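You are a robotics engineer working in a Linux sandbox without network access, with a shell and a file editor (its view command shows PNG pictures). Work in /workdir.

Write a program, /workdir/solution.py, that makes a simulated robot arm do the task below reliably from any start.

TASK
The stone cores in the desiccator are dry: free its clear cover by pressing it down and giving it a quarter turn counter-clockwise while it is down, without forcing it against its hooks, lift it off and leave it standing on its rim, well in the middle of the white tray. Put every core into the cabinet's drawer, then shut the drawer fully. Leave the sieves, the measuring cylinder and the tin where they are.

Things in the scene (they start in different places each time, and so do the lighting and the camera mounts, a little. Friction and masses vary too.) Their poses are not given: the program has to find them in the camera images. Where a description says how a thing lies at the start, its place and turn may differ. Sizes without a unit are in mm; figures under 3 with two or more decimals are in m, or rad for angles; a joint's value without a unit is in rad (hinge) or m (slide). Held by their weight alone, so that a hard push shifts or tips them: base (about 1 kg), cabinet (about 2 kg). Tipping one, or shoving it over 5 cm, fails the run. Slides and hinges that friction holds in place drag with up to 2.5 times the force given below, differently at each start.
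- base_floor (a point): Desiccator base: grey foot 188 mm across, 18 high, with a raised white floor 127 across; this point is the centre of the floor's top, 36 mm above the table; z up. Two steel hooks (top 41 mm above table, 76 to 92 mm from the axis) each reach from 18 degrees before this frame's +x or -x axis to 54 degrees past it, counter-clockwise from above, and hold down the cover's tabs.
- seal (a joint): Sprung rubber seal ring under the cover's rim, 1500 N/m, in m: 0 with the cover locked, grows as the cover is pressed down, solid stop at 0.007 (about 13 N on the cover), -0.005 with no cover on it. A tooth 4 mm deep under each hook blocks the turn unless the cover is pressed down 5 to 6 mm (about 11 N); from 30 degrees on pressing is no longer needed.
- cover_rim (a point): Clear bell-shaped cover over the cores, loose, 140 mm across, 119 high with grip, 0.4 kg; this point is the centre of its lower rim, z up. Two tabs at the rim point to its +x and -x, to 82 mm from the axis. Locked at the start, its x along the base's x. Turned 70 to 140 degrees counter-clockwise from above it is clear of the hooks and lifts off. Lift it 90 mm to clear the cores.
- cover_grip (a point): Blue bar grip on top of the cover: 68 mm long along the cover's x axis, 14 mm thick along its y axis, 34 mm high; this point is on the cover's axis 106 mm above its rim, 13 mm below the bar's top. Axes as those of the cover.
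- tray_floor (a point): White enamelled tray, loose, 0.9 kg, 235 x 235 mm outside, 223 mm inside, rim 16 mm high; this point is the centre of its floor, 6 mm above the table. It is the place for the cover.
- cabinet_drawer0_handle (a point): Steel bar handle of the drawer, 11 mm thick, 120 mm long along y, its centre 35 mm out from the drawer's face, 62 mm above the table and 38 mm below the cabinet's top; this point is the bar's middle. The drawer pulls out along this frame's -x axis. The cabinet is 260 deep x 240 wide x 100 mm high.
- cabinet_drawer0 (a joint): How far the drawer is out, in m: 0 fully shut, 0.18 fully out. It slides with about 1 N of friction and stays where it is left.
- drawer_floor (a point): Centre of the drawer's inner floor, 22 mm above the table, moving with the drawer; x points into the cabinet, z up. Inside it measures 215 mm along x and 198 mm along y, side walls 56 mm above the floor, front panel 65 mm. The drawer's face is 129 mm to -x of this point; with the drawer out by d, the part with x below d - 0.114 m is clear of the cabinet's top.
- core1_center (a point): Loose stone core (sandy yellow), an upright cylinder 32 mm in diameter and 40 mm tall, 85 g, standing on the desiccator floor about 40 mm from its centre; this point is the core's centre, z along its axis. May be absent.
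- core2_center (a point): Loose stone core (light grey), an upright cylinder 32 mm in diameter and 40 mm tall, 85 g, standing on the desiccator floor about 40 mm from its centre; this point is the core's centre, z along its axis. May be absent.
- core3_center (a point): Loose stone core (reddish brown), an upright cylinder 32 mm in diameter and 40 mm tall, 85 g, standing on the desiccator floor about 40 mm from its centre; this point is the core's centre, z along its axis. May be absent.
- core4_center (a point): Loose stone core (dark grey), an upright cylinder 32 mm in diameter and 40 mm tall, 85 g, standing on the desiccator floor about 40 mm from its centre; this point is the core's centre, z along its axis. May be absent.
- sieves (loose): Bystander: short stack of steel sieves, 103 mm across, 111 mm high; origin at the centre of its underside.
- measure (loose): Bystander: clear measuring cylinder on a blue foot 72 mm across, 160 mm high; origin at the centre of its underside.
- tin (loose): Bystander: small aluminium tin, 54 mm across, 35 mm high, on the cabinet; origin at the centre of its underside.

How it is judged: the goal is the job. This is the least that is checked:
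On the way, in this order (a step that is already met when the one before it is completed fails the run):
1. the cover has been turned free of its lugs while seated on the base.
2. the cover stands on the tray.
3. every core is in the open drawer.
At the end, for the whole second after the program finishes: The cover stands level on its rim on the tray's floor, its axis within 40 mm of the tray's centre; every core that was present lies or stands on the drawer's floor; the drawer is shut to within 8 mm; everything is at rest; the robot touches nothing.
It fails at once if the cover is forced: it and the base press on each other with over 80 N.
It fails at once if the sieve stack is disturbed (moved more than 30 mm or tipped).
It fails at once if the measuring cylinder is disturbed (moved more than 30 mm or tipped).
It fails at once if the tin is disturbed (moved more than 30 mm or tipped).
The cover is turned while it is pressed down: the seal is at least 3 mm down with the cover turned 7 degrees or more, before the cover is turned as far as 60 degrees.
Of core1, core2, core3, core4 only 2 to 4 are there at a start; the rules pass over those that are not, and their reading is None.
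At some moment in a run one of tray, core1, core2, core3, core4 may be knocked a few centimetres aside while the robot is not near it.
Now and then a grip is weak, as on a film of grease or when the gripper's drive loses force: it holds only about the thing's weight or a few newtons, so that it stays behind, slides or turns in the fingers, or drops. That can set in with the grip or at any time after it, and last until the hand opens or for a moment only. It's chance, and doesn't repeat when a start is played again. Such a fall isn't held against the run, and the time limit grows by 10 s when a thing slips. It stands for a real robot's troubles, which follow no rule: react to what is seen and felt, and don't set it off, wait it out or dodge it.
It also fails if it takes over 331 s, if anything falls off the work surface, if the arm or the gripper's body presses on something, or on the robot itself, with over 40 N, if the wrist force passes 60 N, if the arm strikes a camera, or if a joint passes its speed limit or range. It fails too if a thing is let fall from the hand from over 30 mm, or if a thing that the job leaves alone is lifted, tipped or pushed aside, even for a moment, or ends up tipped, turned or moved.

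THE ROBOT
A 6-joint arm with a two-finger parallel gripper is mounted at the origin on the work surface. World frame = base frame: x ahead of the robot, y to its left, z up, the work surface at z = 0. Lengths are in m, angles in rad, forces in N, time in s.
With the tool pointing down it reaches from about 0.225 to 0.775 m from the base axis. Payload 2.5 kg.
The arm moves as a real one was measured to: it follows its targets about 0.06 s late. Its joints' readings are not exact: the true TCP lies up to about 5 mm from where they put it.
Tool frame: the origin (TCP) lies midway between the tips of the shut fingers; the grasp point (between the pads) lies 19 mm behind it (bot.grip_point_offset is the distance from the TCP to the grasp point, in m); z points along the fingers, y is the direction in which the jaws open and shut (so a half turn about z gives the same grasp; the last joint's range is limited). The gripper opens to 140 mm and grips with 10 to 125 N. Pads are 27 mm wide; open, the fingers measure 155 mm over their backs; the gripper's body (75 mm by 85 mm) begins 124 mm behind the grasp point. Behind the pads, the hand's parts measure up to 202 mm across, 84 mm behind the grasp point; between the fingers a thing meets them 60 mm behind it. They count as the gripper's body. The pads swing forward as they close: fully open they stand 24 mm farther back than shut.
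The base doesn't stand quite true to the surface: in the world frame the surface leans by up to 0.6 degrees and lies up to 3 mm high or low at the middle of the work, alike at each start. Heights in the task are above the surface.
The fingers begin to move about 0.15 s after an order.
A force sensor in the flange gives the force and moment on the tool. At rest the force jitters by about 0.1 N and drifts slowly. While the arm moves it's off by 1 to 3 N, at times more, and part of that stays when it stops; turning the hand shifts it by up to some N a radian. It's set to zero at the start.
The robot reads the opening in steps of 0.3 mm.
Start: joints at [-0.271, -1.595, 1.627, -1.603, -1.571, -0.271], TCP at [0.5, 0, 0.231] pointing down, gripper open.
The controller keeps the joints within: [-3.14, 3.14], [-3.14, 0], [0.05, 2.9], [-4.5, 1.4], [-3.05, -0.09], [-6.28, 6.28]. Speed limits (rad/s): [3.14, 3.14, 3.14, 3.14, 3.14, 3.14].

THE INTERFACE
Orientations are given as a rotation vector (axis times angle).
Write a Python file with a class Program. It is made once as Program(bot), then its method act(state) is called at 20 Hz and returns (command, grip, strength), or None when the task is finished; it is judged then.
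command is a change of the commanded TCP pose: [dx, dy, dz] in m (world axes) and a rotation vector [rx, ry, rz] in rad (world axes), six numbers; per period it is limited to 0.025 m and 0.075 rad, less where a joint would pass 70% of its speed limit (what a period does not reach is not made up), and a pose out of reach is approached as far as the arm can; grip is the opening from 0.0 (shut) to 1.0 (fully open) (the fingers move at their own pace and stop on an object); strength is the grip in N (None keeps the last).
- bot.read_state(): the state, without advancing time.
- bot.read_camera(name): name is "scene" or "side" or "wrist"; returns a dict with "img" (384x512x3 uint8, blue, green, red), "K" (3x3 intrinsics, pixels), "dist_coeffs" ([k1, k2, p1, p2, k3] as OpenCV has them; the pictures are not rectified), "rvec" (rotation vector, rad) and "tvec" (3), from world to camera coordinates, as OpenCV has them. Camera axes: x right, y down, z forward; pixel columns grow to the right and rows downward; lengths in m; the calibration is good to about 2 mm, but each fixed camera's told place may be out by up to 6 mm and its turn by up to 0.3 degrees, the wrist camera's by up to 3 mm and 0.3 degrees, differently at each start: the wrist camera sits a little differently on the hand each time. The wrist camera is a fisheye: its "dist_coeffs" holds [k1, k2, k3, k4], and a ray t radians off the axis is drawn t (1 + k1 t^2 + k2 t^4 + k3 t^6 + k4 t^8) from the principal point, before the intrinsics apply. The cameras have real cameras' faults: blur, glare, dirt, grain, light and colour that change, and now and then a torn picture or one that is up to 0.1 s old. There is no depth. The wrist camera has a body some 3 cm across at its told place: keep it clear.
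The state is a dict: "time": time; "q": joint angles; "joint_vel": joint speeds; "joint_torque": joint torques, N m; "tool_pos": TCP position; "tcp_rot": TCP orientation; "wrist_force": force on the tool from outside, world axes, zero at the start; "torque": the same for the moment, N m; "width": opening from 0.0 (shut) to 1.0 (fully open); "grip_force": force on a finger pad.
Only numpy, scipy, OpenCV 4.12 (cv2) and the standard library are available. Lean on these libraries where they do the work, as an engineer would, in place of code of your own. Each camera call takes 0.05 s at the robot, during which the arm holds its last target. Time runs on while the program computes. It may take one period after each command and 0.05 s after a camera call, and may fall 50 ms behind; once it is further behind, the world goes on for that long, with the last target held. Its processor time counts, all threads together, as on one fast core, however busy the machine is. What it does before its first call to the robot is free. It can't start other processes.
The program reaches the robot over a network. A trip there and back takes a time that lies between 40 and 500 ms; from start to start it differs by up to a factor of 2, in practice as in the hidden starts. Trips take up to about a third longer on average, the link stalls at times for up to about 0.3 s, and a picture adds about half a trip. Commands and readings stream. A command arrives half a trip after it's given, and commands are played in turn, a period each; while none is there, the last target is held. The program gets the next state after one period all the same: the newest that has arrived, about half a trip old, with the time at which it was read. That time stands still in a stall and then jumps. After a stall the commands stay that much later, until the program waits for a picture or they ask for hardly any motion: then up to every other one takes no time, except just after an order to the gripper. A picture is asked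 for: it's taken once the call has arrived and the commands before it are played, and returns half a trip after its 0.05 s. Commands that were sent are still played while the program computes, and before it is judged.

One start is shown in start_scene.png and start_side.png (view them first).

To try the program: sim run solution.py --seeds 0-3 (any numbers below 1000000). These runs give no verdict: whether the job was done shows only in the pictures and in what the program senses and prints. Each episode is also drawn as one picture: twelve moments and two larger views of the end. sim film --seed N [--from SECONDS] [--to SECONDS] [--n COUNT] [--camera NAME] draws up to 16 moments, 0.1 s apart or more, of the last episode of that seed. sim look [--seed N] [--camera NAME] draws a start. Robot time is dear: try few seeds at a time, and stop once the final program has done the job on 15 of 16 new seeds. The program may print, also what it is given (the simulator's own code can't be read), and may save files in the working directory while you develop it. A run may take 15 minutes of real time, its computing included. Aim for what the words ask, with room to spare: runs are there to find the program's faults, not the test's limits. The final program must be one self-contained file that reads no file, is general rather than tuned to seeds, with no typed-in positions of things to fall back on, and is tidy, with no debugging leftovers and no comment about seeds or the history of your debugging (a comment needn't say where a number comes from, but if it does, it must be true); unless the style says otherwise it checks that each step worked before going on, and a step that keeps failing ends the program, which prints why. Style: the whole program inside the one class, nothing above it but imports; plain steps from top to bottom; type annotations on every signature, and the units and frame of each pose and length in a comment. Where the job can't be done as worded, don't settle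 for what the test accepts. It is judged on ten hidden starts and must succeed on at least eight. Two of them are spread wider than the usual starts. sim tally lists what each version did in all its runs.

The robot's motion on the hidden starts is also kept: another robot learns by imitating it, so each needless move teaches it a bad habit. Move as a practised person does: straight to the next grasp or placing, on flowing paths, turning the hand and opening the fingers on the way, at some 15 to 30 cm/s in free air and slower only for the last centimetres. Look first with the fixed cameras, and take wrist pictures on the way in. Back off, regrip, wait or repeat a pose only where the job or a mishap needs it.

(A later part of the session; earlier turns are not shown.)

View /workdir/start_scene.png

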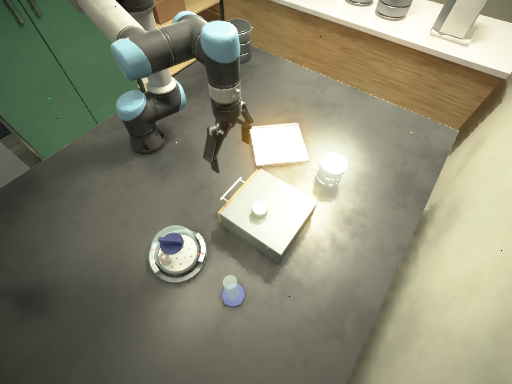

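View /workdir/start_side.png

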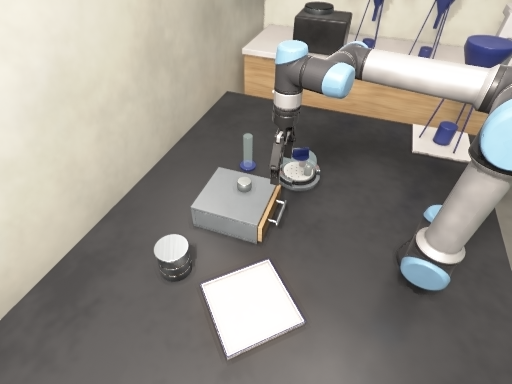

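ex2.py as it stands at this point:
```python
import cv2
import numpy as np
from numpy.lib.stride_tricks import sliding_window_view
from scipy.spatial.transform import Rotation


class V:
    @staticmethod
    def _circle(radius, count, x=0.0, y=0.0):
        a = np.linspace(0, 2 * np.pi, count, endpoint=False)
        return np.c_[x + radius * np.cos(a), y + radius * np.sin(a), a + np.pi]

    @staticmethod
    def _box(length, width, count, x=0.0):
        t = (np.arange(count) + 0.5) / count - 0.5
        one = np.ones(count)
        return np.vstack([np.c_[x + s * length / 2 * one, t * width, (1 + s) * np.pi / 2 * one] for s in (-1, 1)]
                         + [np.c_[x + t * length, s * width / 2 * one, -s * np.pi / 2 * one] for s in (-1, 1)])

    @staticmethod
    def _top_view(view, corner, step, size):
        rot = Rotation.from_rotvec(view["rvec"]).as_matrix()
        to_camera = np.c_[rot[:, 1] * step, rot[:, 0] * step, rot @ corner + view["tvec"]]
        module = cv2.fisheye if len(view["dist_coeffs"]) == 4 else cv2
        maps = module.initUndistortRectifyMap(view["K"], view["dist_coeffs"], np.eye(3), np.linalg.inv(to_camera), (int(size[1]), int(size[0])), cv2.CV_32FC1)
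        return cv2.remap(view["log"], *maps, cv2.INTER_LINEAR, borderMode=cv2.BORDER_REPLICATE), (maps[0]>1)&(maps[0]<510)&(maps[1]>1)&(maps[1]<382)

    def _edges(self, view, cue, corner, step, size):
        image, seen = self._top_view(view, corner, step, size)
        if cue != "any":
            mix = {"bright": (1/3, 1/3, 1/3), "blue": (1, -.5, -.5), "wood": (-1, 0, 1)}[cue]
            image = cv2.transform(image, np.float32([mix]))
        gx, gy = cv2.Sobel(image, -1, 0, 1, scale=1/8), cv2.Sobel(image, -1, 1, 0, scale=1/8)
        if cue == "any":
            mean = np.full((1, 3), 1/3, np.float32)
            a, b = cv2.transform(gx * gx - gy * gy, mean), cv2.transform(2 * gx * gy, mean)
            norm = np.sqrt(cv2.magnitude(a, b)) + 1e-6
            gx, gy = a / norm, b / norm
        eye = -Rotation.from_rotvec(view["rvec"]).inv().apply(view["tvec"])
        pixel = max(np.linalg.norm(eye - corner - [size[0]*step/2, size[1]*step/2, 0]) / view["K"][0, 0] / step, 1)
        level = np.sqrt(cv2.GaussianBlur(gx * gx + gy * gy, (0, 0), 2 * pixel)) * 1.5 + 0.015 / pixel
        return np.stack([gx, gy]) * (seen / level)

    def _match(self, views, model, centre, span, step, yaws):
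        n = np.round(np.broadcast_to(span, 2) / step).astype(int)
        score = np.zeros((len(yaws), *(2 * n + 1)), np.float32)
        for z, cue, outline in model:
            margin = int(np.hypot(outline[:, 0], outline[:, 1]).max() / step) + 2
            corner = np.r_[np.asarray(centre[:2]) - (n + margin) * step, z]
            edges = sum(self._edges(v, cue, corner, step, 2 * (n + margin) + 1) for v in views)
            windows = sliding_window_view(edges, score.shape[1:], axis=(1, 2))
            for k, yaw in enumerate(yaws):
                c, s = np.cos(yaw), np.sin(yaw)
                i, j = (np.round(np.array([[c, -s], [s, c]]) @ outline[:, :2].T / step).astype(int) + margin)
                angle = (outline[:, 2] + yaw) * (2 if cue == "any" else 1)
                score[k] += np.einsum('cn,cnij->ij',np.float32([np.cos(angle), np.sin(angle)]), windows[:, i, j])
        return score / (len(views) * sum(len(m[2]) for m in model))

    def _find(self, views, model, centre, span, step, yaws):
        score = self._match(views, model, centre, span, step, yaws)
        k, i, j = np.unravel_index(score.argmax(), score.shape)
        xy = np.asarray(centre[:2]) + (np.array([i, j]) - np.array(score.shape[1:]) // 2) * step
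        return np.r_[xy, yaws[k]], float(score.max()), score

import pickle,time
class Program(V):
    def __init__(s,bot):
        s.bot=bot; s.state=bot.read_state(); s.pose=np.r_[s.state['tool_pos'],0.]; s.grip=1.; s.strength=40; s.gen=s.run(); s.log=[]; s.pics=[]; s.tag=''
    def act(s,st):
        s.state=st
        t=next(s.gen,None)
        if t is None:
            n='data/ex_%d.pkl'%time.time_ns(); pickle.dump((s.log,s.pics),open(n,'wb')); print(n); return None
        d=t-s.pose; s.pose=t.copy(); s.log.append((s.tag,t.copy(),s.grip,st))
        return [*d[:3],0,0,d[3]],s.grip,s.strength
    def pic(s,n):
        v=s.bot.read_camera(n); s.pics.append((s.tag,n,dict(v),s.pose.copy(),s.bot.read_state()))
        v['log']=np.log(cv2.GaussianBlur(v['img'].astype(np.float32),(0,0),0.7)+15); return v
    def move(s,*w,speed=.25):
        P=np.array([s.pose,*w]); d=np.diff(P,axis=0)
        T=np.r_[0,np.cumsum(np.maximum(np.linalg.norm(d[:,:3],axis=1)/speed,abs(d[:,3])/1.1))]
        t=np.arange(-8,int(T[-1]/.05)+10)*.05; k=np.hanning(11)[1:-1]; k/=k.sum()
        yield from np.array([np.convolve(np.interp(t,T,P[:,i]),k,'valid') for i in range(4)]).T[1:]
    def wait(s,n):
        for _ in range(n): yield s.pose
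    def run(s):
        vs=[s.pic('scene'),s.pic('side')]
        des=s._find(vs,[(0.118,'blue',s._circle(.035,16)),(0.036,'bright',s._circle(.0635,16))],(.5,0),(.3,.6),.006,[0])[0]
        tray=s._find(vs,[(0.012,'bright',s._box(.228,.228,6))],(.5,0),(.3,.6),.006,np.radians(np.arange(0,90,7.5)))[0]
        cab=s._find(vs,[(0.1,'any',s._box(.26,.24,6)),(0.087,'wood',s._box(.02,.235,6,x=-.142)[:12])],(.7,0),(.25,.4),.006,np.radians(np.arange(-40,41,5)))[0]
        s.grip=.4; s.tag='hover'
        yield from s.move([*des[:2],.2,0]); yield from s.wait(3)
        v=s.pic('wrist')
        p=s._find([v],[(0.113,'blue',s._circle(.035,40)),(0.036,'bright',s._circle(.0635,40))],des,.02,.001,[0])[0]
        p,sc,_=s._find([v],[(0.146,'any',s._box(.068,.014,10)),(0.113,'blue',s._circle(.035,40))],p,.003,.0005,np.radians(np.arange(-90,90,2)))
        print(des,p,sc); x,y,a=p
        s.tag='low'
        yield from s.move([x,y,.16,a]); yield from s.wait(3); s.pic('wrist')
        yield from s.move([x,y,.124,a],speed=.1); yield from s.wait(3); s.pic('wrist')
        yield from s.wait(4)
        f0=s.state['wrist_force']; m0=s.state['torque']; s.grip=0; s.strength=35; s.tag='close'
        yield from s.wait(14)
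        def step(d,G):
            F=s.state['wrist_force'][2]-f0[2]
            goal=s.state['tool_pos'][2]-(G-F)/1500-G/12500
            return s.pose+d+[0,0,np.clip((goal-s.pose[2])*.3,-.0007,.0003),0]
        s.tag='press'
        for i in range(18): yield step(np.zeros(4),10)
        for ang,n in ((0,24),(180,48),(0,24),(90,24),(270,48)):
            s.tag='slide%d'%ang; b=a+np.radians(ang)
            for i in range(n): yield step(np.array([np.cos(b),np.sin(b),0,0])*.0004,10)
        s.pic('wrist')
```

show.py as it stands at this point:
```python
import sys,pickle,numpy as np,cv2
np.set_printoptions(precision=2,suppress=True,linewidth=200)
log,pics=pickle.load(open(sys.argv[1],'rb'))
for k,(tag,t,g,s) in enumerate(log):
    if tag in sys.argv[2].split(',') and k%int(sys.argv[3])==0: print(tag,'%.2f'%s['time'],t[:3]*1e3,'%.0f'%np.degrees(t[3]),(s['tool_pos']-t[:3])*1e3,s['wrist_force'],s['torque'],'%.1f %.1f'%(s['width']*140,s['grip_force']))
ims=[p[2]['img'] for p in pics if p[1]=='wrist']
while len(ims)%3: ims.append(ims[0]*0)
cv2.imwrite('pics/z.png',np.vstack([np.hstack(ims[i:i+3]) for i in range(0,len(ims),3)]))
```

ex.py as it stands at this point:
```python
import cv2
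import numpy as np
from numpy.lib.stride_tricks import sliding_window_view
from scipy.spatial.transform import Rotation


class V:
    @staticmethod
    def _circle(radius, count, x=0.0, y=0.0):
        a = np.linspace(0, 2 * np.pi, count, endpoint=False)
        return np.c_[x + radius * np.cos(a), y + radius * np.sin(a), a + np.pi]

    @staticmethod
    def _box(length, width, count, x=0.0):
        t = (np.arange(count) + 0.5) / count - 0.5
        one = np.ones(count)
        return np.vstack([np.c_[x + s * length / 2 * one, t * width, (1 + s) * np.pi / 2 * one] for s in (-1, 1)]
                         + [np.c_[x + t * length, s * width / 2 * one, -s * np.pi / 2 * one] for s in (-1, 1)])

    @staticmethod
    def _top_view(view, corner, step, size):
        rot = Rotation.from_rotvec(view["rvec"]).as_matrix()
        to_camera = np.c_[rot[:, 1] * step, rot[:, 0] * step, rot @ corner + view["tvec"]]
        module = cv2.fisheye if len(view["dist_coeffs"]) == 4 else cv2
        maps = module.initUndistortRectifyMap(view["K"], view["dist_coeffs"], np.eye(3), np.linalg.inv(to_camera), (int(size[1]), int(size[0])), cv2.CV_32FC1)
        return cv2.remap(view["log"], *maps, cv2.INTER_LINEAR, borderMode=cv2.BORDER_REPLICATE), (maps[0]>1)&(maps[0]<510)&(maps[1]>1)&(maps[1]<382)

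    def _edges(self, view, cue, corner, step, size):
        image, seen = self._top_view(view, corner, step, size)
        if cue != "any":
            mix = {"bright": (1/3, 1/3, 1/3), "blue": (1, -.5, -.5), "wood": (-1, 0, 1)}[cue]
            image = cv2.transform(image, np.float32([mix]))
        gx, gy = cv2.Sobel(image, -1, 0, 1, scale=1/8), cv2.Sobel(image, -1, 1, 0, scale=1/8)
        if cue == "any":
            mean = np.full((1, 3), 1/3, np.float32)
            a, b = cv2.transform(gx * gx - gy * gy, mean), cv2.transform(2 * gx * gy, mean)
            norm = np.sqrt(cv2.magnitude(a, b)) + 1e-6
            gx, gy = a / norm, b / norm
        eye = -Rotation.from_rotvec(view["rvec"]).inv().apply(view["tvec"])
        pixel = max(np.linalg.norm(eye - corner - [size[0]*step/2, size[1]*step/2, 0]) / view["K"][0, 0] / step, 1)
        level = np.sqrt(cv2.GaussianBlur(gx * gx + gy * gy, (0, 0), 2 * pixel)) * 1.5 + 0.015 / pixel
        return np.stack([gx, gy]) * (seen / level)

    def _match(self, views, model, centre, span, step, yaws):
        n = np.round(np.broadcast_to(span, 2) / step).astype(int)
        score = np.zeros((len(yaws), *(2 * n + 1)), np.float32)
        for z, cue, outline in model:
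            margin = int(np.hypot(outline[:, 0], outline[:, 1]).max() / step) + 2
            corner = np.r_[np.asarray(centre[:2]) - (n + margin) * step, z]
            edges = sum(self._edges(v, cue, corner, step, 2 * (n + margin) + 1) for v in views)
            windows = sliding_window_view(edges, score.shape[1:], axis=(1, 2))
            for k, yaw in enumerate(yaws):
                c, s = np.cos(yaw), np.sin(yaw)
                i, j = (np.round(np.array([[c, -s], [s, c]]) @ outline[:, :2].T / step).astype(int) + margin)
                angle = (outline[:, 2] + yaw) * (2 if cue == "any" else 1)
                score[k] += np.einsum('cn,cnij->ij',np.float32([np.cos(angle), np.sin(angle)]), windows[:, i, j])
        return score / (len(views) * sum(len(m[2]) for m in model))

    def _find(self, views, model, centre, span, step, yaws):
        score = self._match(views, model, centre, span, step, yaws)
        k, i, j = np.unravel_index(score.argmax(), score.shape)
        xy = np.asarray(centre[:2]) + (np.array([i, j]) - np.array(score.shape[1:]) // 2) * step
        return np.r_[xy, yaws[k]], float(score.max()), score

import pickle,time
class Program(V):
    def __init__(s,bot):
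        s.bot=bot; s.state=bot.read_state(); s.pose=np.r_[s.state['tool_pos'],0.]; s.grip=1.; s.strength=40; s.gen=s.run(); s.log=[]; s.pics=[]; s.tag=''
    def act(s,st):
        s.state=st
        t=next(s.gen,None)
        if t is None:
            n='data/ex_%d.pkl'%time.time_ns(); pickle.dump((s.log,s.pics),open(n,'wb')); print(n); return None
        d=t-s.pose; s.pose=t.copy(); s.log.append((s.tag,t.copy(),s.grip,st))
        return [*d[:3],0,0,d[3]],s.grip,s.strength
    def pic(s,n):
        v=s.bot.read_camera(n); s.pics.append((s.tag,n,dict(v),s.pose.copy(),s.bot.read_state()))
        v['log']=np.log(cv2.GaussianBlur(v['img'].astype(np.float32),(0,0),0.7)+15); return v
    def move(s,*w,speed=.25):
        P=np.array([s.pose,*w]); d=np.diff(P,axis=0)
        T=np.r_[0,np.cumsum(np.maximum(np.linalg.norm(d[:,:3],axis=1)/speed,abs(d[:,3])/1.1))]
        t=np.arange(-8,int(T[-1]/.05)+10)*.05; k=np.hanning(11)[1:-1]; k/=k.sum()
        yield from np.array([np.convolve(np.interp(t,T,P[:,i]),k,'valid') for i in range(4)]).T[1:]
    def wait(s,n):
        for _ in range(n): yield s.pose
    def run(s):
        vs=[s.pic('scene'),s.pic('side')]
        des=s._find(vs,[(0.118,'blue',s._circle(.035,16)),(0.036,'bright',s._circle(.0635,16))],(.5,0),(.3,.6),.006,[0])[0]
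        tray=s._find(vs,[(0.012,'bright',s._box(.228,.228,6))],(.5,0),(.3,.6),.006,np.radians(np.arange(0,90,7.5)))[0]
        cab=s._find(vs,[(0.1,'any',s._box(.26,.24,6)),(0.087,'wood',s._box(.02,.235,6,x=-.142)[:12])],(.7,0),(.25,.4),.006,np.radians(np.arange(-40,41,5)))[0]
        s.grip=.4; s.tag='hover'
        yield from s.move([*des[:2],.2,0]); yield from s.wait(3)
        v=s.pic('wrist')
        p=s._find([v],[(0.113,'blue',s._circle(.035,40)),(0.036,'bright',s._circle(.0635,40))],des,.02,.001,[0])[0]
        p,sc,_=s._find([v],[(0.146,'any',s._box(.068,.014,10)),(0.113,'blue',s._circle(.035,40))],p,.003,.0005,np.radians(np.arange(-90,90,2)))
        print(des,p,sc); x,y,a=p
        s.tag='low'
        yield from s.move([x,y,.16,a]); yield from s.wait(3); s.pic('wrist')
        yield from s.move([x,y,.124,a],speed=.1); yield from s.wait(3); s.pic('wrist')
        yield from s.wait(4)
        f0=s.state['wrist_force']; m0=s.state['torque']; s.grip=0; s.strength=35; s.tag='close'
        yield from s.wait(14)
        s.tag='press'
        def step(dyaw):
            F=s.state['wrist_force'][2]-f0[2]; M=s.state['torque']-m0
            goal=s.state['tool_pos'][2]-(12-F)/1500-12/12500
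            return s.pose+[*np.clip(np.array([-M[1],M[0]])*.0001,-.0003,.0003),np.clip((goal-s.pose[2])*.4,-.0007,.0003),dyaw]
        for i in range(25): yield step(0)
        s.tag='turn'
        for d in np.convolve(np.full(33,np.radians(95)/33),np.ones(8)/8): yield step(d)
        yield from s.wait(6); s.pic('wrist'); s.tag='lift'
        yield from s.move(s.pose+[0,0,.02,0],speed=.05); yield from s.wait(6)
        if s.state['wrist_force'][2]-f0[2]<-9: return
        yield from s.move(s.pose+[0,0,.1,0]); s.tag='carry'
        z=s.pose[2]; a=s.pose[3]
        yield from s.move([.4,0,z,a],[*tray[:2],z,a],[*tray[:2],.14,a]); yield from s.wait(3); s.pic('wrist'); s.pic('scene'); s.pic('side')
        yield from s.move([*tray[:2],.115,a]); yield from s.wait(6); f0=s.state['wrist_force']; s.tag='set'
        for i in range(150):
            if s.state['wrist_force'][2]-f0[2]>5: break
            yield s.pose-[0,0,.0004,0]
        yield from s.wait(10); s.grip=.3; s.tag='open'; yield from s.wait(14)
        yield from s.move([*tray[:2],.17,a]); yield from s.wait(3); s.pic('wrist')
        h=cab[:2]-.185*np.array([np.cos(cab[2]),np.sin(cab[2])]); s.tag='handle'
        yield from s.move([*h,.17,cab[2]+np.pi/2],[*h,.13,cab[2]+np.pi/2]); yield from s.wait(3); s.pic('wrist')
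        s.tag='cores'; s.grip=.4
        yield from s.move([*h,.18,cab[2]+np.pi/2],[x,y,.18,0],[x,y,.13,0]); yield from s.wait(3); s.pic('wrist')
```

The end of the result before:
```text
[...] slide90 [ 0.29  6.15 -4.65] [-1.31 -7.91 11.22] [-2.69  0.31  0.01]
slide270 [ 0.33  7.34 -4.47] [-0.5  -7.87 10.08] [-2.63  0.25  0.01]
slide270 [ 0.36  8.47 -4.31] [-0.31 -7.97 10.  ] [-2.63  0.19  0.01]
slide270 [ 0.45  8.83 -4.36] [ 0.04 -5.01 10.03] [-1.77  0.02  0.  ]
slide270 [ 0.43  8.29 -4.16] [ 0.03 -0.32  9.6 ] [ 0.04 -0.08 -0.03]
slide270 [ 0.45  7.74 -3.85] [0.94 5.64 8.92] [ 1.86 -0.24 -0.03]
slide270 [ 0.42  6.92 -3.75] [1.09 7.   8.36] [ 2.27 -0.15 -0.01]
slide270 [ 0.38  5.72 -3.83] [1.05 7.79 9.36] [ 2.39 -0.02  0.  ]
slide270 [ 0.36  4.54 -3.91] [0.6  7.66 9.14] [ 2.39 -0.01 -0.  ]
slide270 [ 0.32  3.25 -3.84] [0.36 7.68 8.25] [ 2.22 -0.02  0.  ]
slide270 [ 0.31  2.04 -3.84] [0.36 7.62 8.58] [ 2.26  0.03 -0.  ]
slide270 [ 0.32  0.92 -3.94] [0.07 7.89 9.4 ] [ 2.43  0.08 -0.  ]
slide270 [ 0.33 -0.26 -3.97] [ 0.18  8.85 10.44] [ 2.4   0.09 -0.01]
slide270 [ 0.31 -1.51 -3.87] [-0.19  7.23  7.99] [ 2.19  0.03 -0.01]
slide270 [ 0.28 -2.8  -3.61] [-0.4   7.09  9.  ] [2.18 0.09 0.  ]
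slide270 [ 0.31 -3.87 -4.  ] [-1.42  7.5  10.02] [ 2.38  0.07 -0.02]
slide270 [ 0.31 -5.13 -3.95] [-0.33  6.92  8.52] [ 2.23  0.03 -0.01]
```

```bash
cd /workdir; python3 - <<'E'
t=open('ex.py').read()
a=t.index("        s.tag='press'"); 
t=t[:a]+'''        def step(dyaw,G):
            F=s.state['wrist_force'][2]-f0[2]; M=s.state['torque']-m0
            goal=s.state['tool_pos'][2]-(G-F)/1500-G/12500
            return s.pose+[*np.clip(np.array([-M[1],M[0]])*.0001,-.0003,.0003),np.clip((goal-s.pose[2])*.3,-.0007,.0003),dyaw]
        s.tag='press'
        for i in range(22): yield step(0,10.8)
        s.tag='turn'
        for i in range(10): yield step(.07,10.8)
        for i in range(6): yield step(0,10.8)
        s.pic('wrist')
'''
t=t.replace("""        yield from s.move([x,y,.16,a]); yield from s.wait(3); s.pic('wrist')
        yield from s.move([x,y,.124,a],speed=.1); yield from s.wait(3); s.pic('wrist')""","""        yield from s.move([x,y,.16,a],[x,y,.124,a]); yield from s.wait(3)""")
open('ex2.py','w').write(t)
E
mkdir -p old; mv data/ex_* old; sim run ex2.py --seeds 3-8 | grep -v -e peaks -e drawn -e printed;  cat > s2.py <<'E'
import pickle,glob,numpy as np,cv2
from scipy.spatial.transform import Rotation as R
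np.set_printoptions(precision=2,suppress=True,linewidth=200)
ims=[]
for f in sorted(glob.glob('data/ex_*')):
    log,pics=pickle.load(open(f,'rb'))
    c=[s for tag,t,g,s in log if tag=='close'][0]
    T=[s for tag,t,g,s in log if tag=='turn']
    print(f,'\n tz',np.array([s['torque'][2]-c['torque'][2] for s in T]),'\n F',np.array([s['wrist_force'][2]-c['wrist_force'][2] for s in T]).round(1),'\n dz',np.array([s['tool_pos'][2]-c['tool_pos'][2] for s in T]).round(4)*1e3)
    w=[p[2]['img'] for p in pics if p[1]=='wrist']
    ims.append(np.vstack([cv2.resize(i[85:285,170:345],None,fx=1.8,fy=1.8,interpolation=cv2.INTER_CUBIC) for i in (w[0],w[-1])]))
cv2.imwrite('pics/z.png',np.hstack(ims))
E
python3 s2.py
```

View /workdir/pics/z.png

```text
seed 3: ran (8.07 s)
    [ 0.464 -0.378  0.   ] [ 0.4585     -0.3825      0.10471976] 0.6390482783317566
    data/ex_1799217502365324067.pkl
seed 4: ran (8.58 s)
    [0.464 0.468 0.   ] [ 0.474       0.46       -0.48869219] 0.5863528847694397
    data/ex_1799217501925443232.pkl
seed 5: ran (7.79 s)
    [ 0.386 -0.3    0.   ] [ 0.3815     -0.3045     -0.27925268] 0.6251537799835205
    data/ex_1799217501726656385.pkl
seed 6: ran (7.6 s)
    [0.56  0.246 0.   ] [ 0.561       0.2365     -0.17453293] 0.4663463532924652
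    data/ex_1799217502489867773.pkl
seed 7: ran (8.3 s)
    [ 0.536 -0.354  0.   ] [ 0.534      -0.361      -0.34906585] 0.609387218952179
    data/ex_1799217511062014306.pkl
seed 8: ran (8.07 s)
    [0.374 0.318 0.   ] [0.3775     0.3165     0.31415927] 0.5665023326873779
    data/ex_1799217510637578164.pkl
6 run
data/ex_1799217501726656385.pkl 
 tz [ 0.02  0.02  0.02 -0.16 -0.54 -0.48 -0.51 -0.5  -0.48 -0.49 -0.46 -0.48 -0.48 -0.36 -0.37 -0.39] 
 F [10.8 10.7 10.7 10.3  9.4  9.7 12.  10.6 13.6 13.4 12.1 11.6 10.8 10.3  9.7 10.1] 
 dz [-4.2 -4.2 -4.2 -4.2 -4.2 -4.3 -4.3 -4.3 -4.5 -4.6 -4.6 -4.5 -4.4 -4.1 -3.9 -3.9]
data/ex_1799217501925443232.pkl 
 tz [ 0.02  0.03  0.01 -0.04 -0.65 -0.51 -0.47 -0.47 -0.46 -0.46 -0.45 -0.46 -0.46 -0.37 -0.38 -0.41] 
 F [ 9.9 10.2 10.1 10.5 10.3  9.3 10.5 10.9 10.4 10.9  9.6  9.7  8.9  9.7 10.5 11.1] 
 dz [-5.3 -5.3 -5.4 -5.4 -5.5 -5.5 -5.4 -5.4 -5.4 -5.5 -5.5 -5.4 -5.3 -5.3 -5.3 -5.4]
data/ex_1799217502365324067.pkl 
 tz [-0.17 -0.17 -0.18 -0.18 -0.53 -0.53 -0.52 -0.48 -0.47 -0.47 -0.47 -0.48 -0.47 -0.44 -0.33 -0.42] 
 F [10.8 10.6 10.8 10.7 10.4 10.2 10.9 10.1 11.3 12.1 11.8 11.1 11.   9.7  9.9 10.1] 
 dz [-4.7 -4.7 -4.7 -4.7 -4.7 -4.7 -4.6 -4.6 -4.6 -4.6 -4.7 -4.6 -4.6 -4.5 -4.3 -4.2]
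data/ex_1799217502489867773.pkl 
 tz [-0.11 -0.11 -0.11 -0.13 -0.65 -0.61 -0.51 -0.54 -0.55 -0.54 -0.58 -0.6  -0.6  -0.57 -0.43 -0.59] 
 F [10.2 10.3 10.4 10.1 10.6 11.3 12.3 12.3 11.7 10.9 10.7 11.  10.1  9.5  9.5  9.4] 
 dz [-4.8 -4.8 -4.8 -4.8 -4.8 -4.9 -4.9 -4.9 -4.9 -4.8 -4.7 -4.5 -4.2 -4.2 -4.3 -4.3]
data/ex_1799217510637578164.pkl 
 tz [-0.11 -0.1  -0.11 -0.29 -0.52 -0.48 -0.48 -0.42 -0.43 -0.42 -0.43 -0.42 -0.43 -0.28 -0.4  -0.39] 
 F [10.9 10.7 10.5 11.1 10.7 11.3 10.6  9.8 11.6  9.7 11.5 11.2 11.8 10.2 10.1 10.4] 
 dz [-4.4 -4.4 -4.4 -4.4 -4.5 -4.5 -4.5 -4.5 -4.5 -4.5 -4.5 -4.6 -4.6 -4.6 -4.6 -4.5]
data/ex_1799217511062014306.pkl 
 tz [ 0.13  0.13  0.14  0.13 -0.06 -0.6  -0.62 -0.54 -0.55 -0.54 -0.55 -0.55 -0.55 -0.54 -0.39 -0.48] 
 F [10.3 10.4 10.4 10.5 10.7 10.1 10.6  9.6 11.2 11.7 11.  10.4 11.3 11.7 10.6 10.4] 
 dz [-4.8 -4.8 -4.8 -4.8 -4.8 -4.8 -4.8 -4.8 -4.8 -4.8 -4.8 -4.8 -4.8 -4.8 -4.6 -4.5]
```

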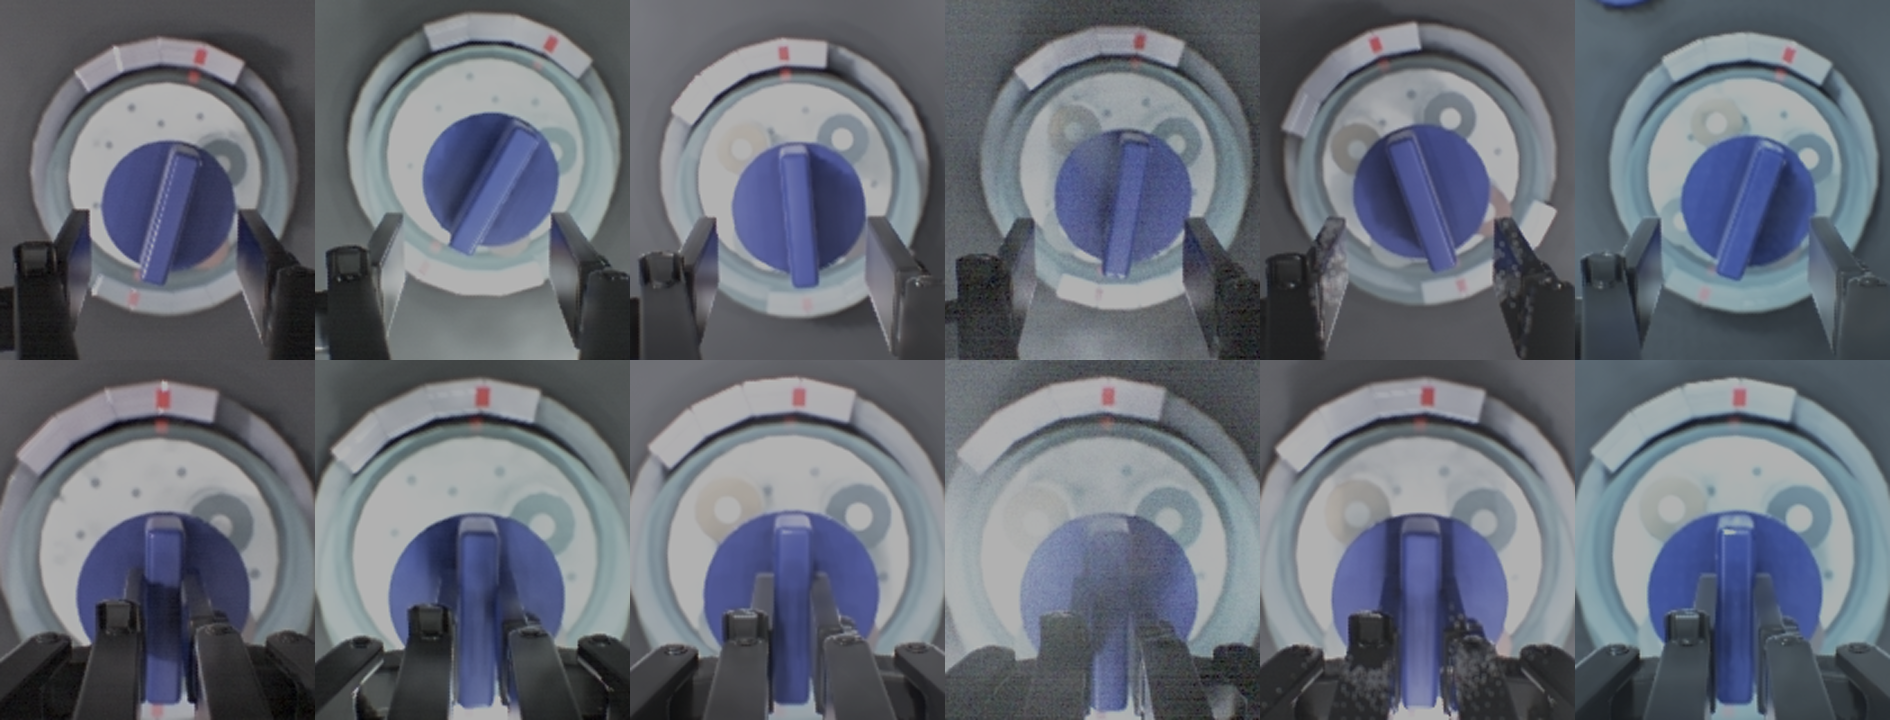

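```bash
cd /workdir; python3 - <<'E'
t=open('ex.py').read()
a=t.index("        s.tag='low'"); b=t.index("        yield from s.move(s.pose+[0,0,.1,0]); s.tag='carry'")
t=t[:a]+'''        a+=np.radians(40); s.grip=.051/.14; s.tag='low'
        yield from s.move([x,y,.16,a],[x,y,.124,a]); yield from s.wait(3); s.pic('wrist')
        f0=s.state['wrist_force']; m0=s.state['torque']
        def step(dyaw,G):
            F=s.state['wrist_force'][2]-f0[2]; M=s.state['torque']-m0
            goal=s.state['tool_pos'][2]-(G-F)/1500-G/12500
            return s.pose+[*np.clip(np.array([-M[1],M[0]])*.0001,-.0003,.0003),np.clip((goal-s.pose[2])*.3,-.0007,.0007),dyaw]
        s.tag='press'
        for i in range(45): yield step(0,11.5)
        s.grip=0; s.strength=80; s.tag='close'
        yield from s.wait(14); s.pic('wrist')
        s.tag='ease'
        for i in range(12): yield step(0,5)
        s.tag='turn'
        for d in np.convolve(np.full(20,np.radians(55)/20),np.ones(6)/6): yield step(d,5)
        yield from s.wait(4); s.pic('wrist'); s.tag='lift'
        yield from s.move(s.pose+[0,0,.02,0],speed=.05); yield from s.wait(6)
        if s.state['wrist_force'][2]-f0[2]<-9: return
'''+t[b:]
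t=t.replace("[*tray[:2],.115,a]","[*tray[:2],.105,a]")
open('ex3.py','w').write(t)
E
mv data/ex_* old; sim run ex3.py --seeds 1-2 ; for f in data/ex_*; do python3 show.py $f press,close,ease,turn,set 2; done
```

View /workdir/pics/z.png

```text
seed 1: ran (12.88 s)
  peaks (forces smoothed over 0.04 s; joint_speed as a share of its limit): {'wrist_N': 17.68, 'joint_speed': 0.35}
  printed:
    [ 0.548 -0.27   0.   ] [ 0.5445     -0.271       0.52359878] 0.6143556833267212
    data/ex_1799217613415893065.pkl
seed 2: ran (11.84 s)
  peaks (forces smoothed over 0.04 s; joint_speed as a share of its limit): {'wrist_N': 18.31, 'joint_speed': 0.31}
  printed:
    [0.488 0.408 0.   ] [ 0.4815      0.3965     -0.52359878] 0.5106738805770874
    data/ex_1799217611089906769.pkl
seed 1 drawn, picture: /workdir/pics/film_47_1.png
seed 2 drawn, picture: /workdir/pics/film_47_2.png
2 run
press 3.67 [481.5 396.5 123.3] 10 [-0.09 -0.06  0.55] [ 0.33 -0.58  0.78] [-0.   -0.02  0.01] 51.0 0.0
press 3.98 [481.5 396.5 121.9] 10 [0.   0.   2.11] [ 0.2  -0.24  1.11] [-0.01 -0.01  0.01] 51.0 0.0
press 4.09 [481.49 396.5  120.5 ] 10 [0.04 0.01 2.97] [ 0.99 -0.5   1.38] [-0.   -0.01  0.  ] 51.0 0.0
press 4.18 [481.49 396.5  119.1 ] 10 [0.01 0.   3.14] [-0.69 -0.32  1.46] [ 0.   -0.01  0.  ] 51.0 0.0
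press 4.29 [481.49 396.5  117.7 ] 10 [ 0.01 -0.01  3.01] [0.76 0.27 0.46] [ 0.   -0.02  0.  ] 51.0 0.0
press 4.39 [481.49 396.5  116.3 ] 10 [ 0.   -0.01  3.  ] [ 1.03 -0.26  0.87] [-0.02  0.01  0.02] 51.0 0.0
press 4.49 [481.48 396.5  114.9 ] 10 [ 0.01 -0.01  3.  ] [0.95 1.13 0.84] [-0.01  0.    0.02] 51.0 0.0
press 4.59 [481.48 396.5  113.5 ] 10 [ 0.01 -0.01  3.  ] [0.49 0.55 1.05] [-0.01 -0.    0.01] 51.0 0.0
press 4.69 [481.48 396.5  112.1 ] 10 [-0.   -0.01  3.03] [ 0.67 -0.46  1.24] [ 0. -0.  0.] 51.0 0.0
press 4.78 [481.47 396.5  110.7 ] 10 [ 0.01 -0.01  3.24] [1.14 0.04 0.06] [0.   0.   0.02] 51.0 0.0
press 4.89 [481.41 396.47 109.3 ] 10 [0.15 0.07 3.37] [-0.23 -1.37  4.78] [-0.21  0.42  0.01] 51.0 2.2
press 4.99 [481.3  396.42 107.91] 10 [0.29 0.15 3.54] [-1.5  -1.02  5.92] [-0.32  0.56  0.  ] 51.0 3.1
press 5.09 [481.17 396.34 107.01] 10 [0.43 0.25 3.2 ] [-1.33 -1.4   7.53] [-0.39  0.67  0.01] 51.0 4.0
press 5.19 [481.03 396.26 106.75] 10 [0.57 0.32 2.26] [-1.53 -1.47  9.7 ] [-0.41  0.68  0.  ] 51.0 4.9
press 5.29 [480.9  396.18 106.58] 10 [0.67 0.36 1.56] [-2.01 -0.9  11.09] [-0.36  0.59 -0.01] 51.0 5.5
press 5.39 [480.8  396.13 106.57] 10 [0.74 0.4  1.3 ] [-1.87 -0.92 11.68] [-0.29  0.46 -0.02] 51.0 5.6
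press 5.49 [480.73 396.08 106.65] 10 [0.76 0.41 1.1 ] [-1.2  -0.33 12.06] [-0.18  0.27 -0.01] 51.0 5.7
press 5.59 [480.7  396.06 106.62] 10 [0.76 0.4  1.14] [-1.04 -0.1  11.87] [-0.1   0.11 -0.02] 51.0 5.7
press 5.69 [480.69 396.06 106.71] 10 [0.75 0.38 1.14] [-0.47  0.18 12.07] [-0.02  0.02 -0.  ] 51.0 5.6
press 5.78 [480.69 396.06 106.82] 10 [0.72 0.37 1.04] [-0.44  0.26 12.37] [ 0.02 -0.05 -0.01] 51.0 5.6
press 5.89 [480.7  396.07 106.9 ] 10 [0.71 0.36 1.01] [-0.33  0.01 12.3 ] [ 0.05 -0.08 -0.01] 51.0 5.6
press 5.99 [480.71 396.08 106.92] 10 [0.69 0.34 1.09] [-0.37  0.16 12.09] [ 0.05 -0.08 -0.01] 51.0 5.5
press 6.09 [480.72 396.09 106.83] 10 [0.68 0.34 1.25] [-0.45  0.55 11.67] [ 0.03 -0.08  0.  ] 51.0 5.5
close 6.19 [480.72 396.09 106.83] 10 [0.68 0.35 1.27] [-0.5   0.4  11.95] [ 0.03 -0.06 -0.  ] 51.0 5.4
close 6.29 [480.72 396.09 106.83] 10 [0.69 0.36 1.21] [-0.37  0.19 11.9 ] [ 0.02 -0.03 -0.  ] 51.0 5.5
close 6.39 [480.72 396.09 106.83] 10 [0.7  0.36 1.19] [-0.01 -0.1  11.65] [ 0.02 -0.01 -0.  ] 51.0 5.5
close 6.49 [480.72 396.09 106.83] 10 [0.63 0.94 1.37] [ 0.58 -1.25 12.58] [-0.18 -0.38 -0.93] 34.0 36.5
close 6.59 [480.72 396.09 106.83] 10 [0.96 0.38 1.49] [-0.71 -0.8  16.86] [-0.08  0.02  0.04] 11.5 80.1
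close 6.69 [480.72 396.09 106.83] 10 [0.95 0.45 1.58] [-0.4  -0.51 14.41] [-0.07 -0.14  0.37] 11.5 78.4
close 6.79 [480.72 396.09 106.83] 10 [0.95 0.44 1.57] [-0.15 -0.27 14.26] [-0.06 -0.14  0.39] 11.5 78.4
ease 7.11 [480.75 396.08 108.23] 10 [0.93 0.46 0.18] [-0.18 -0.47 14.53] [-0.06 -0.15  0.38] 11.5 78.4
ease 7.20 [480.78 396.07 109.63] 10 [ 0.89  0.46 -1.2 ] [-0.1  -0.58 13.75] [-0.02 -0.21  0.38] 11.5 78.4
ease 7.31 [480.83 396.07 111.03] 10 [ 0.8   0.41 -1.58] [ 0.33 -0.22 12.5 ] [ 0.03 -0.29  0.39] 11.5 78.1
ease 7.41 [480.91 396.1  112.22] 10 [ 0.7   0.37 -1.5 ] [ 0.89  0.65 10.45] [ 0.13 -0.43  0.39] 11.5 78.0
ease 7.51 [481.05 396.15 111.8 ] 10 [0.51 0.25 0.05] [2.66 1.2  2.37] [ 0.38 -0.96  0.2 ] 11.5 77.9
ease 7.61 [481.28 396.25 110.4 ] 10 [ 0.11 -0.02  1.99] [ 3.38  1.14 -1.41] [ 0.47 -1.12  0.04] 11.5 77.9
turn 7.71 [481.39 396.31 109.9 ] 11 [ 0.03 -0.04  2.36] [-0.27 -0.09  3.54] [ 0.08 -0.17  0.04] 11.5 78.9
turn 7.80 [481.25 396.25 111.3 ] 15 [0.25 0.15 0.1 ] [-3.37 -1.11  9.31] [-0.41  0.86 -0.01] 11.5 79.7
turn 7.91 [481.1  396.18 112.23] 20 [ 0.55  0.27 -1.48] [-2.12 -1.71  9.81] [-0.23  0.41 -0.41] 11.5 81.6
turn 8.01 [481.13 396.18 112.11] 25 [ 0.67  0.28 -0.16] [1.75 0.24 4.48] [ 0.12 -0.4  -0.31] 11.5 79.8
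turn 8.11 [481.18 396.18 110.78] 31 [0.17 0.03 1.65] [ 1.95 -0.15  1.72] [-0.   -0.23 -0.27] 11.5 79.1
turn 8.21 [481.18 396.15 110.17] 36 [0.13 0.04 2.29] [-0.74  0.13  3.14] [-0.11  0.   -0.29] 11.5 79.5
turn 8.31 [481.18 396.12 111.2 ] 42 [0.47 0.21 0.49] [-0.17  0.91  7.72] [-0.15 -0.03 -0.37] 11.5 80.4
turn 8.41 [481.21 396.1  112.3 ] 47 [ 0.64  0.26 -1.08] [1.62 0.63 9.4 ] [-0.04 -0.2  -0.4 ] 11.5 80.3
turn 8.51 [481.26 396.09 111.85] 53 [0.5  0.21 0.06] [0.69 0.7  4.45] [-0.03 -0.34 -0.31] 11.5 79.0
turn 8.61 [481.31 396.07 110.45] 58 [0.16 0.05 2.04] [ 0.82  0.39 -0.06] [-0.11 -0.2  -0.25] 11.5 78.2
turn 8.71 [481.32 396.04 110.02] 62 [0.2  0.09 2.29] [0.02 0.42 3.05] [-0.17 -0.04 -0.31] 11.5 78.8
turn 8.81 [481.32 396.01 111.34] 65 [0.53 0.25 0.17] [ 0.35 -0.4  10.64] [-0.18 -0.05 -0.39] 11.5 79.9
turn 8.91 [481.34 396.   112.04] 65 [ 0.66  0.28 -0.9 ] [0.16 1.19 9.04] [-0.03 -0.21 -0.35] 11.5 79.8
turn 9.01 [481.34 396.   112.04] 65 [ 0.55  0.2  -0.07] [0.01 2.22 4.29] [ 0.06 -0.5  -0.25] 11.5 78.4
press 4.70 [ 544.5 -271.   122.6] 70 [-0.    0.    1.41] [ 0.67  5.46 -0.37] [0.02 0.01 0.05] 51.0 0.0
press 4.79 [ 544.5 -271.   121.2] 70 [0.   0.   2.81] [ 0.91  5.7  -0.24] [0.03 0.01 0.06] 51.0 0.0
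press 4.90 [ 544.5 -271.   119.8] 70 [ 0.04 -0.03  3.73] [0.91 5.47 0.36] [0.03 0.02 0.04] 51.0 0.0
press 4.99 [ 544.5  -271.01  118.4 ] 70 [ 0.01 -0.    3.84] [1.24 4.52 0.24] [ 0.02 -0.    0.02] 51.0 0.0
press 5.09 [ 544.51 -271.01  117.  ] 70 [-0.01 -0.01  3.81] [1.44 5.47 0.65] [ 0.03 -0.01  0.03] 51.0 0.0
press 5.19 [ 544.51 -271.01  115.6 ] 70 [-0.01  0.    3.82] [1.84 5.67 1.45] [ 0.04 -0.01  0.03] 51.0 0.0
press 5.30 [ 544.52 -271.    114.2 ] 70 [-0.01  0.    3.7 ] [1.71 5.61 0.75] [ 0.04 -0.01  0.04] 51.0 0.0
press 5.39 [ 544.52 -271.    112.8 ] 70 [-0.01  0.    3.82] [1.59 5.57 0.38] [ 0.04 -0.    0.03] 51.0 0.0
press 5.50 [ 544.52 -271.    111.4 ] 70 [-0.01 -0.    3.71] [1.64 4.88 0.56] [ 0.03 -0.01  0.03] 51.0 0.0
press 5.60 [ 544.53 -271.    110.  ] 70 [-0.  -0.   3.7] [1.   5.94 0.25] [ 0.04 -0.    0.05] 51.0 0.0
press 5.68 [ 544.53 -271.    108.6 ] 70 [-0.    0.01  4.02] [1.33 5.66 0.32] [ 0.04 -0.01  0.05] 51.0 0.0
press 5.80 [ 544.53 -271.    107.2 ] 70 [-0.01 -0.    3.82] [1.84 4.99 0.51] [ 0.02 -0.01  0.03] 51.0 0.0
press 5.90 [ 544.54 -271.01  105.8 ] 70 [-0.01  0.    3.82] [1.13 5.8  0.33] [ 0.02 -0.01  0.04] 51.0 0.0
press 6.00 [ 544.5  -270.98  104.4 ] 70 [ 0.05 -0.06  3.92] [-0.7   5.56  4.15] [0.25 0.37 0.03] 51.0 1.7
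press 6.10 [ 544.39 -270.91  103.53] 70 [ 0.18 -0.15  3.59] [0.05 6.92 5.76] [0.43 0.62 0.02] 51.0 2.6
press 6.20 [ 544.23 -270.81  102.98] 70 [ 0.36 -0.26  2.88] [-1.18  7.56  7.51] [0.59 0.86 0.04] 51.0 3.6
press 6.28 [ 544.05 -270.69  102.58] 70 [ 0.53 -0.38  2.29] [-1.2   7.39  8.09] [0.62 0.93 0.03] 51.0 4.2
press 6.40 [ 543.87 -270.57  102.42] 70 [ 0.65 -0.46  1.62] [-1.16  7.21 10.12] [0.62 0.9  0.03] 51.0 4.8
press 6.50 [ 543.72 -270.48  102.31] 70 [ 0.74 -0.53  1.42] [ 0.09  6.58 10.27] [0.49 0.72 0.02] 51.0 5.1
press 6.59 [ 543.61 -270.4   102.22] 70 [ 0.77 -0.56  1.21] [ 1.09  6.59 10.45] [0.38 0.51 0.02] 51.0 5.3
press 6.70 [ 543.54 -270.35  102.23] 70 [ 0.74 -0.55  1.14] [ 1.6   6.01 10.86] [0.25 0.28 0.02] 51.0 5.3
press 6.79 [ 543.51 -270.33  102.23] 70 [ 0.72 -0.55  1.12] [ 2.66  5.84 10.77] [0.14 0.1  0.03] 51.0 5.3
close 6.90 [ 543.51 -270.32  102.2 ] 70 [ 0.68 -0.52  1.11] [ 2.72  5.73 10.78] [ 0.05 -0.04  0.02] 51.0 5.3
close 6.99 [ 543.51 -270.32  102.2 ] 70 [ 0.65 -0.51  1.13] [ 3.22  5.74 10.78] [-0.01 -0.1   0.02] 51.0 5.3
close 7.10 [ 543.51 -270.32  102.2 ] 70 [ 0.65 -0.5   1.13] [ 3.26  5.33 10.82] [-0.01 -0.12  0.03] 51.0 5.3
close 7.20 [ 543.51 -270.32  102.2 ] 70 [ 0.64 -0.5   1.12] [ 3.13  5.21 11.  ] [-0.01 -0.14  0.03] 51.0 5.3
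close 7.29 [ 543.51 -270.32  102.2 ] 70 [ 1.24 -0.72  1.43] [ 7.54  5.28 13.25] [-0.22 -0.93 -0.88] 36.2 35.1
close 7.40 [ 543.51 -270.32  102.2 ] 70 [ 0.71 -0.87  1.53] [ 2.19  4.24 15.92] [-0.11  0.21 -0.92] 14.5 75.1
close 7.48 [ 543.51 -270.32  102.2 ] 70 [ 0.77 -0.7   1.57] [ 0.75  5.2  15.89] [0.01 0.27 0.55] 11.5 85.4
ease 7.60 [ 543.48 -270.32  102.9 ] 70 [ 0.8  -0.68  0.87] [ 0.87  5.11 15.85] [-0.03  0.28  0.57] 11.5 85.4
ease 7.99 [ 543.43 -270.34  104.3 ] 70 [ 0.86 -0.68 -0.52] [ 1.14  4.98 16.16] [-0.03  0.28  0.56] 11.5 85.4
ease 8.10 [ 543.4  -270.36  105.7 ] 70 [ 0.87 -0.63 -1.89] [ 1.36  4.43 13.99] [-0.17  0.06  0.54] 11.5 84.9
ease 8.19 [ 543.42 -270.42  107.1 ] 70 [ 0.77 -0.54 -2.58] [ 2.47  4.99 12.06] [-0.3  -0.17  0.55] 11.5 84.6
ease 8.30 [ 543.5  -270.51  108.17] 70 [ 0.64 -0.46 -2.27] [ 2.82  3.9  10.46] [-0.46 -0.44  0.56] 11.5 83.7
ease 8.40 [ 543.62 -270.62  107.73] 70 [ 0.41 -0.28 -0.66] [4.38 3.59 1.7 ] [-0.57 -0.7   0.25] 11.5 79.8
turn 8.50 [ 543.81 -270.77  106.33] 70 [-0.24  0.18  1.03] [ 4.75  3.48 -5.75] [-0.62 -0.91  0.05] 11.2 77.9
turn 8.60 [ 543.99 -270.87  104.93] 73 [-0.44  0.35  2.99] [ 3.73  4.72 -5.69] [-0.37 -0.81  0.06] 11.2 77.8
turn 8.69 [ 544.   -270.83  105.34] 77 [-0.2   0.15  2.33] [0.41 6.63 7.17] [0.54 0.36 0.12] 11.2 79.3
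turn 8.80 [ 543.82 -270.66  106.74] 82 [ 0.22 -0.2   0.  ] [-1.2   8.08 10.13] [ 0.88  0.94 -0.55] 11.2 79.9
turn 8.90 [ 543.73 -270.58  108.05] 88 [ 0.65 -0.58 -2.25] [ 0.19  5.82 10.75] [ 0.35  0.35 -0.54] 11.2 80.0
turn 9.00 [ 543.71 -270.56  108.67] 93 [ 0.72 -0.66 -2.09] [1.67 5.35 9.56] [ 0.05  0.03 -0.51] 11.2 79.9
turn 9.09 [ 543.75 -270.59  108.26] 99 [ 0.49 -0.49 -0.53] [2.53 4.99 0.03] [-0.22 -0.35 -0.26] 11.2 78.7
turn 9.20 [ 543.77 -270.61  106.86] 104 [-0.21  0.11  1.06] [ 2.11  7.15 -4.23] [-0.03 -0.05 -0.22] 11.2 78.0
turn 9.30 [ 543.77 -270.62  105.46] 110 [-0.38  0.27  2.76] [ 1.54  8.35 -5.6 ] [ 0.06  0.03 -0.21] 11.2 77.9
turn 9.39 [ 543.73 -270.59  105.56] 115 [-0.02  0.    2.46] [-0.69  7.74  3.8 ] [ 0.22  0.3  -0.42] 11.2 79.0
turn 9.50 [ 543.69 -270.56  106.96] 120 [ 0.48 -0.45  0.44] [0.07 7.73 9.42] [ 0.12  0.15 -0.53] 11.2 79.7
turn 9.59 [ 543.67 -270.55  108.36] 124 [ 0.6  -0.56 -1.98] [-0.12  8.73 11.69] [ 0.06  0.09 -0.57] 11.2 80.0
turn 9.70 [ 543.67 -270.55  109.3 ] 125 [ 0.54 -0.51 -2.47] [ 0.18  8.23 10.93] [ 0.04  0.04 -0.53] 11.2 80.0
turn 9.80 [ 543.67 -270.55  109.3 ] 125 [ 0.4  -0.4  -1.29] [-0.41  6.64  1.95] [-0.2  -0.26 -0.22] 11.2 78.7
turn 9.90 [ 543.67 -270.55  109.3 ] 125 [-0.15  0.06 -1.05] [-1.26  8.19 -5.93] [-0.14 -0.12 -0.22] 11.2 77.9
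```

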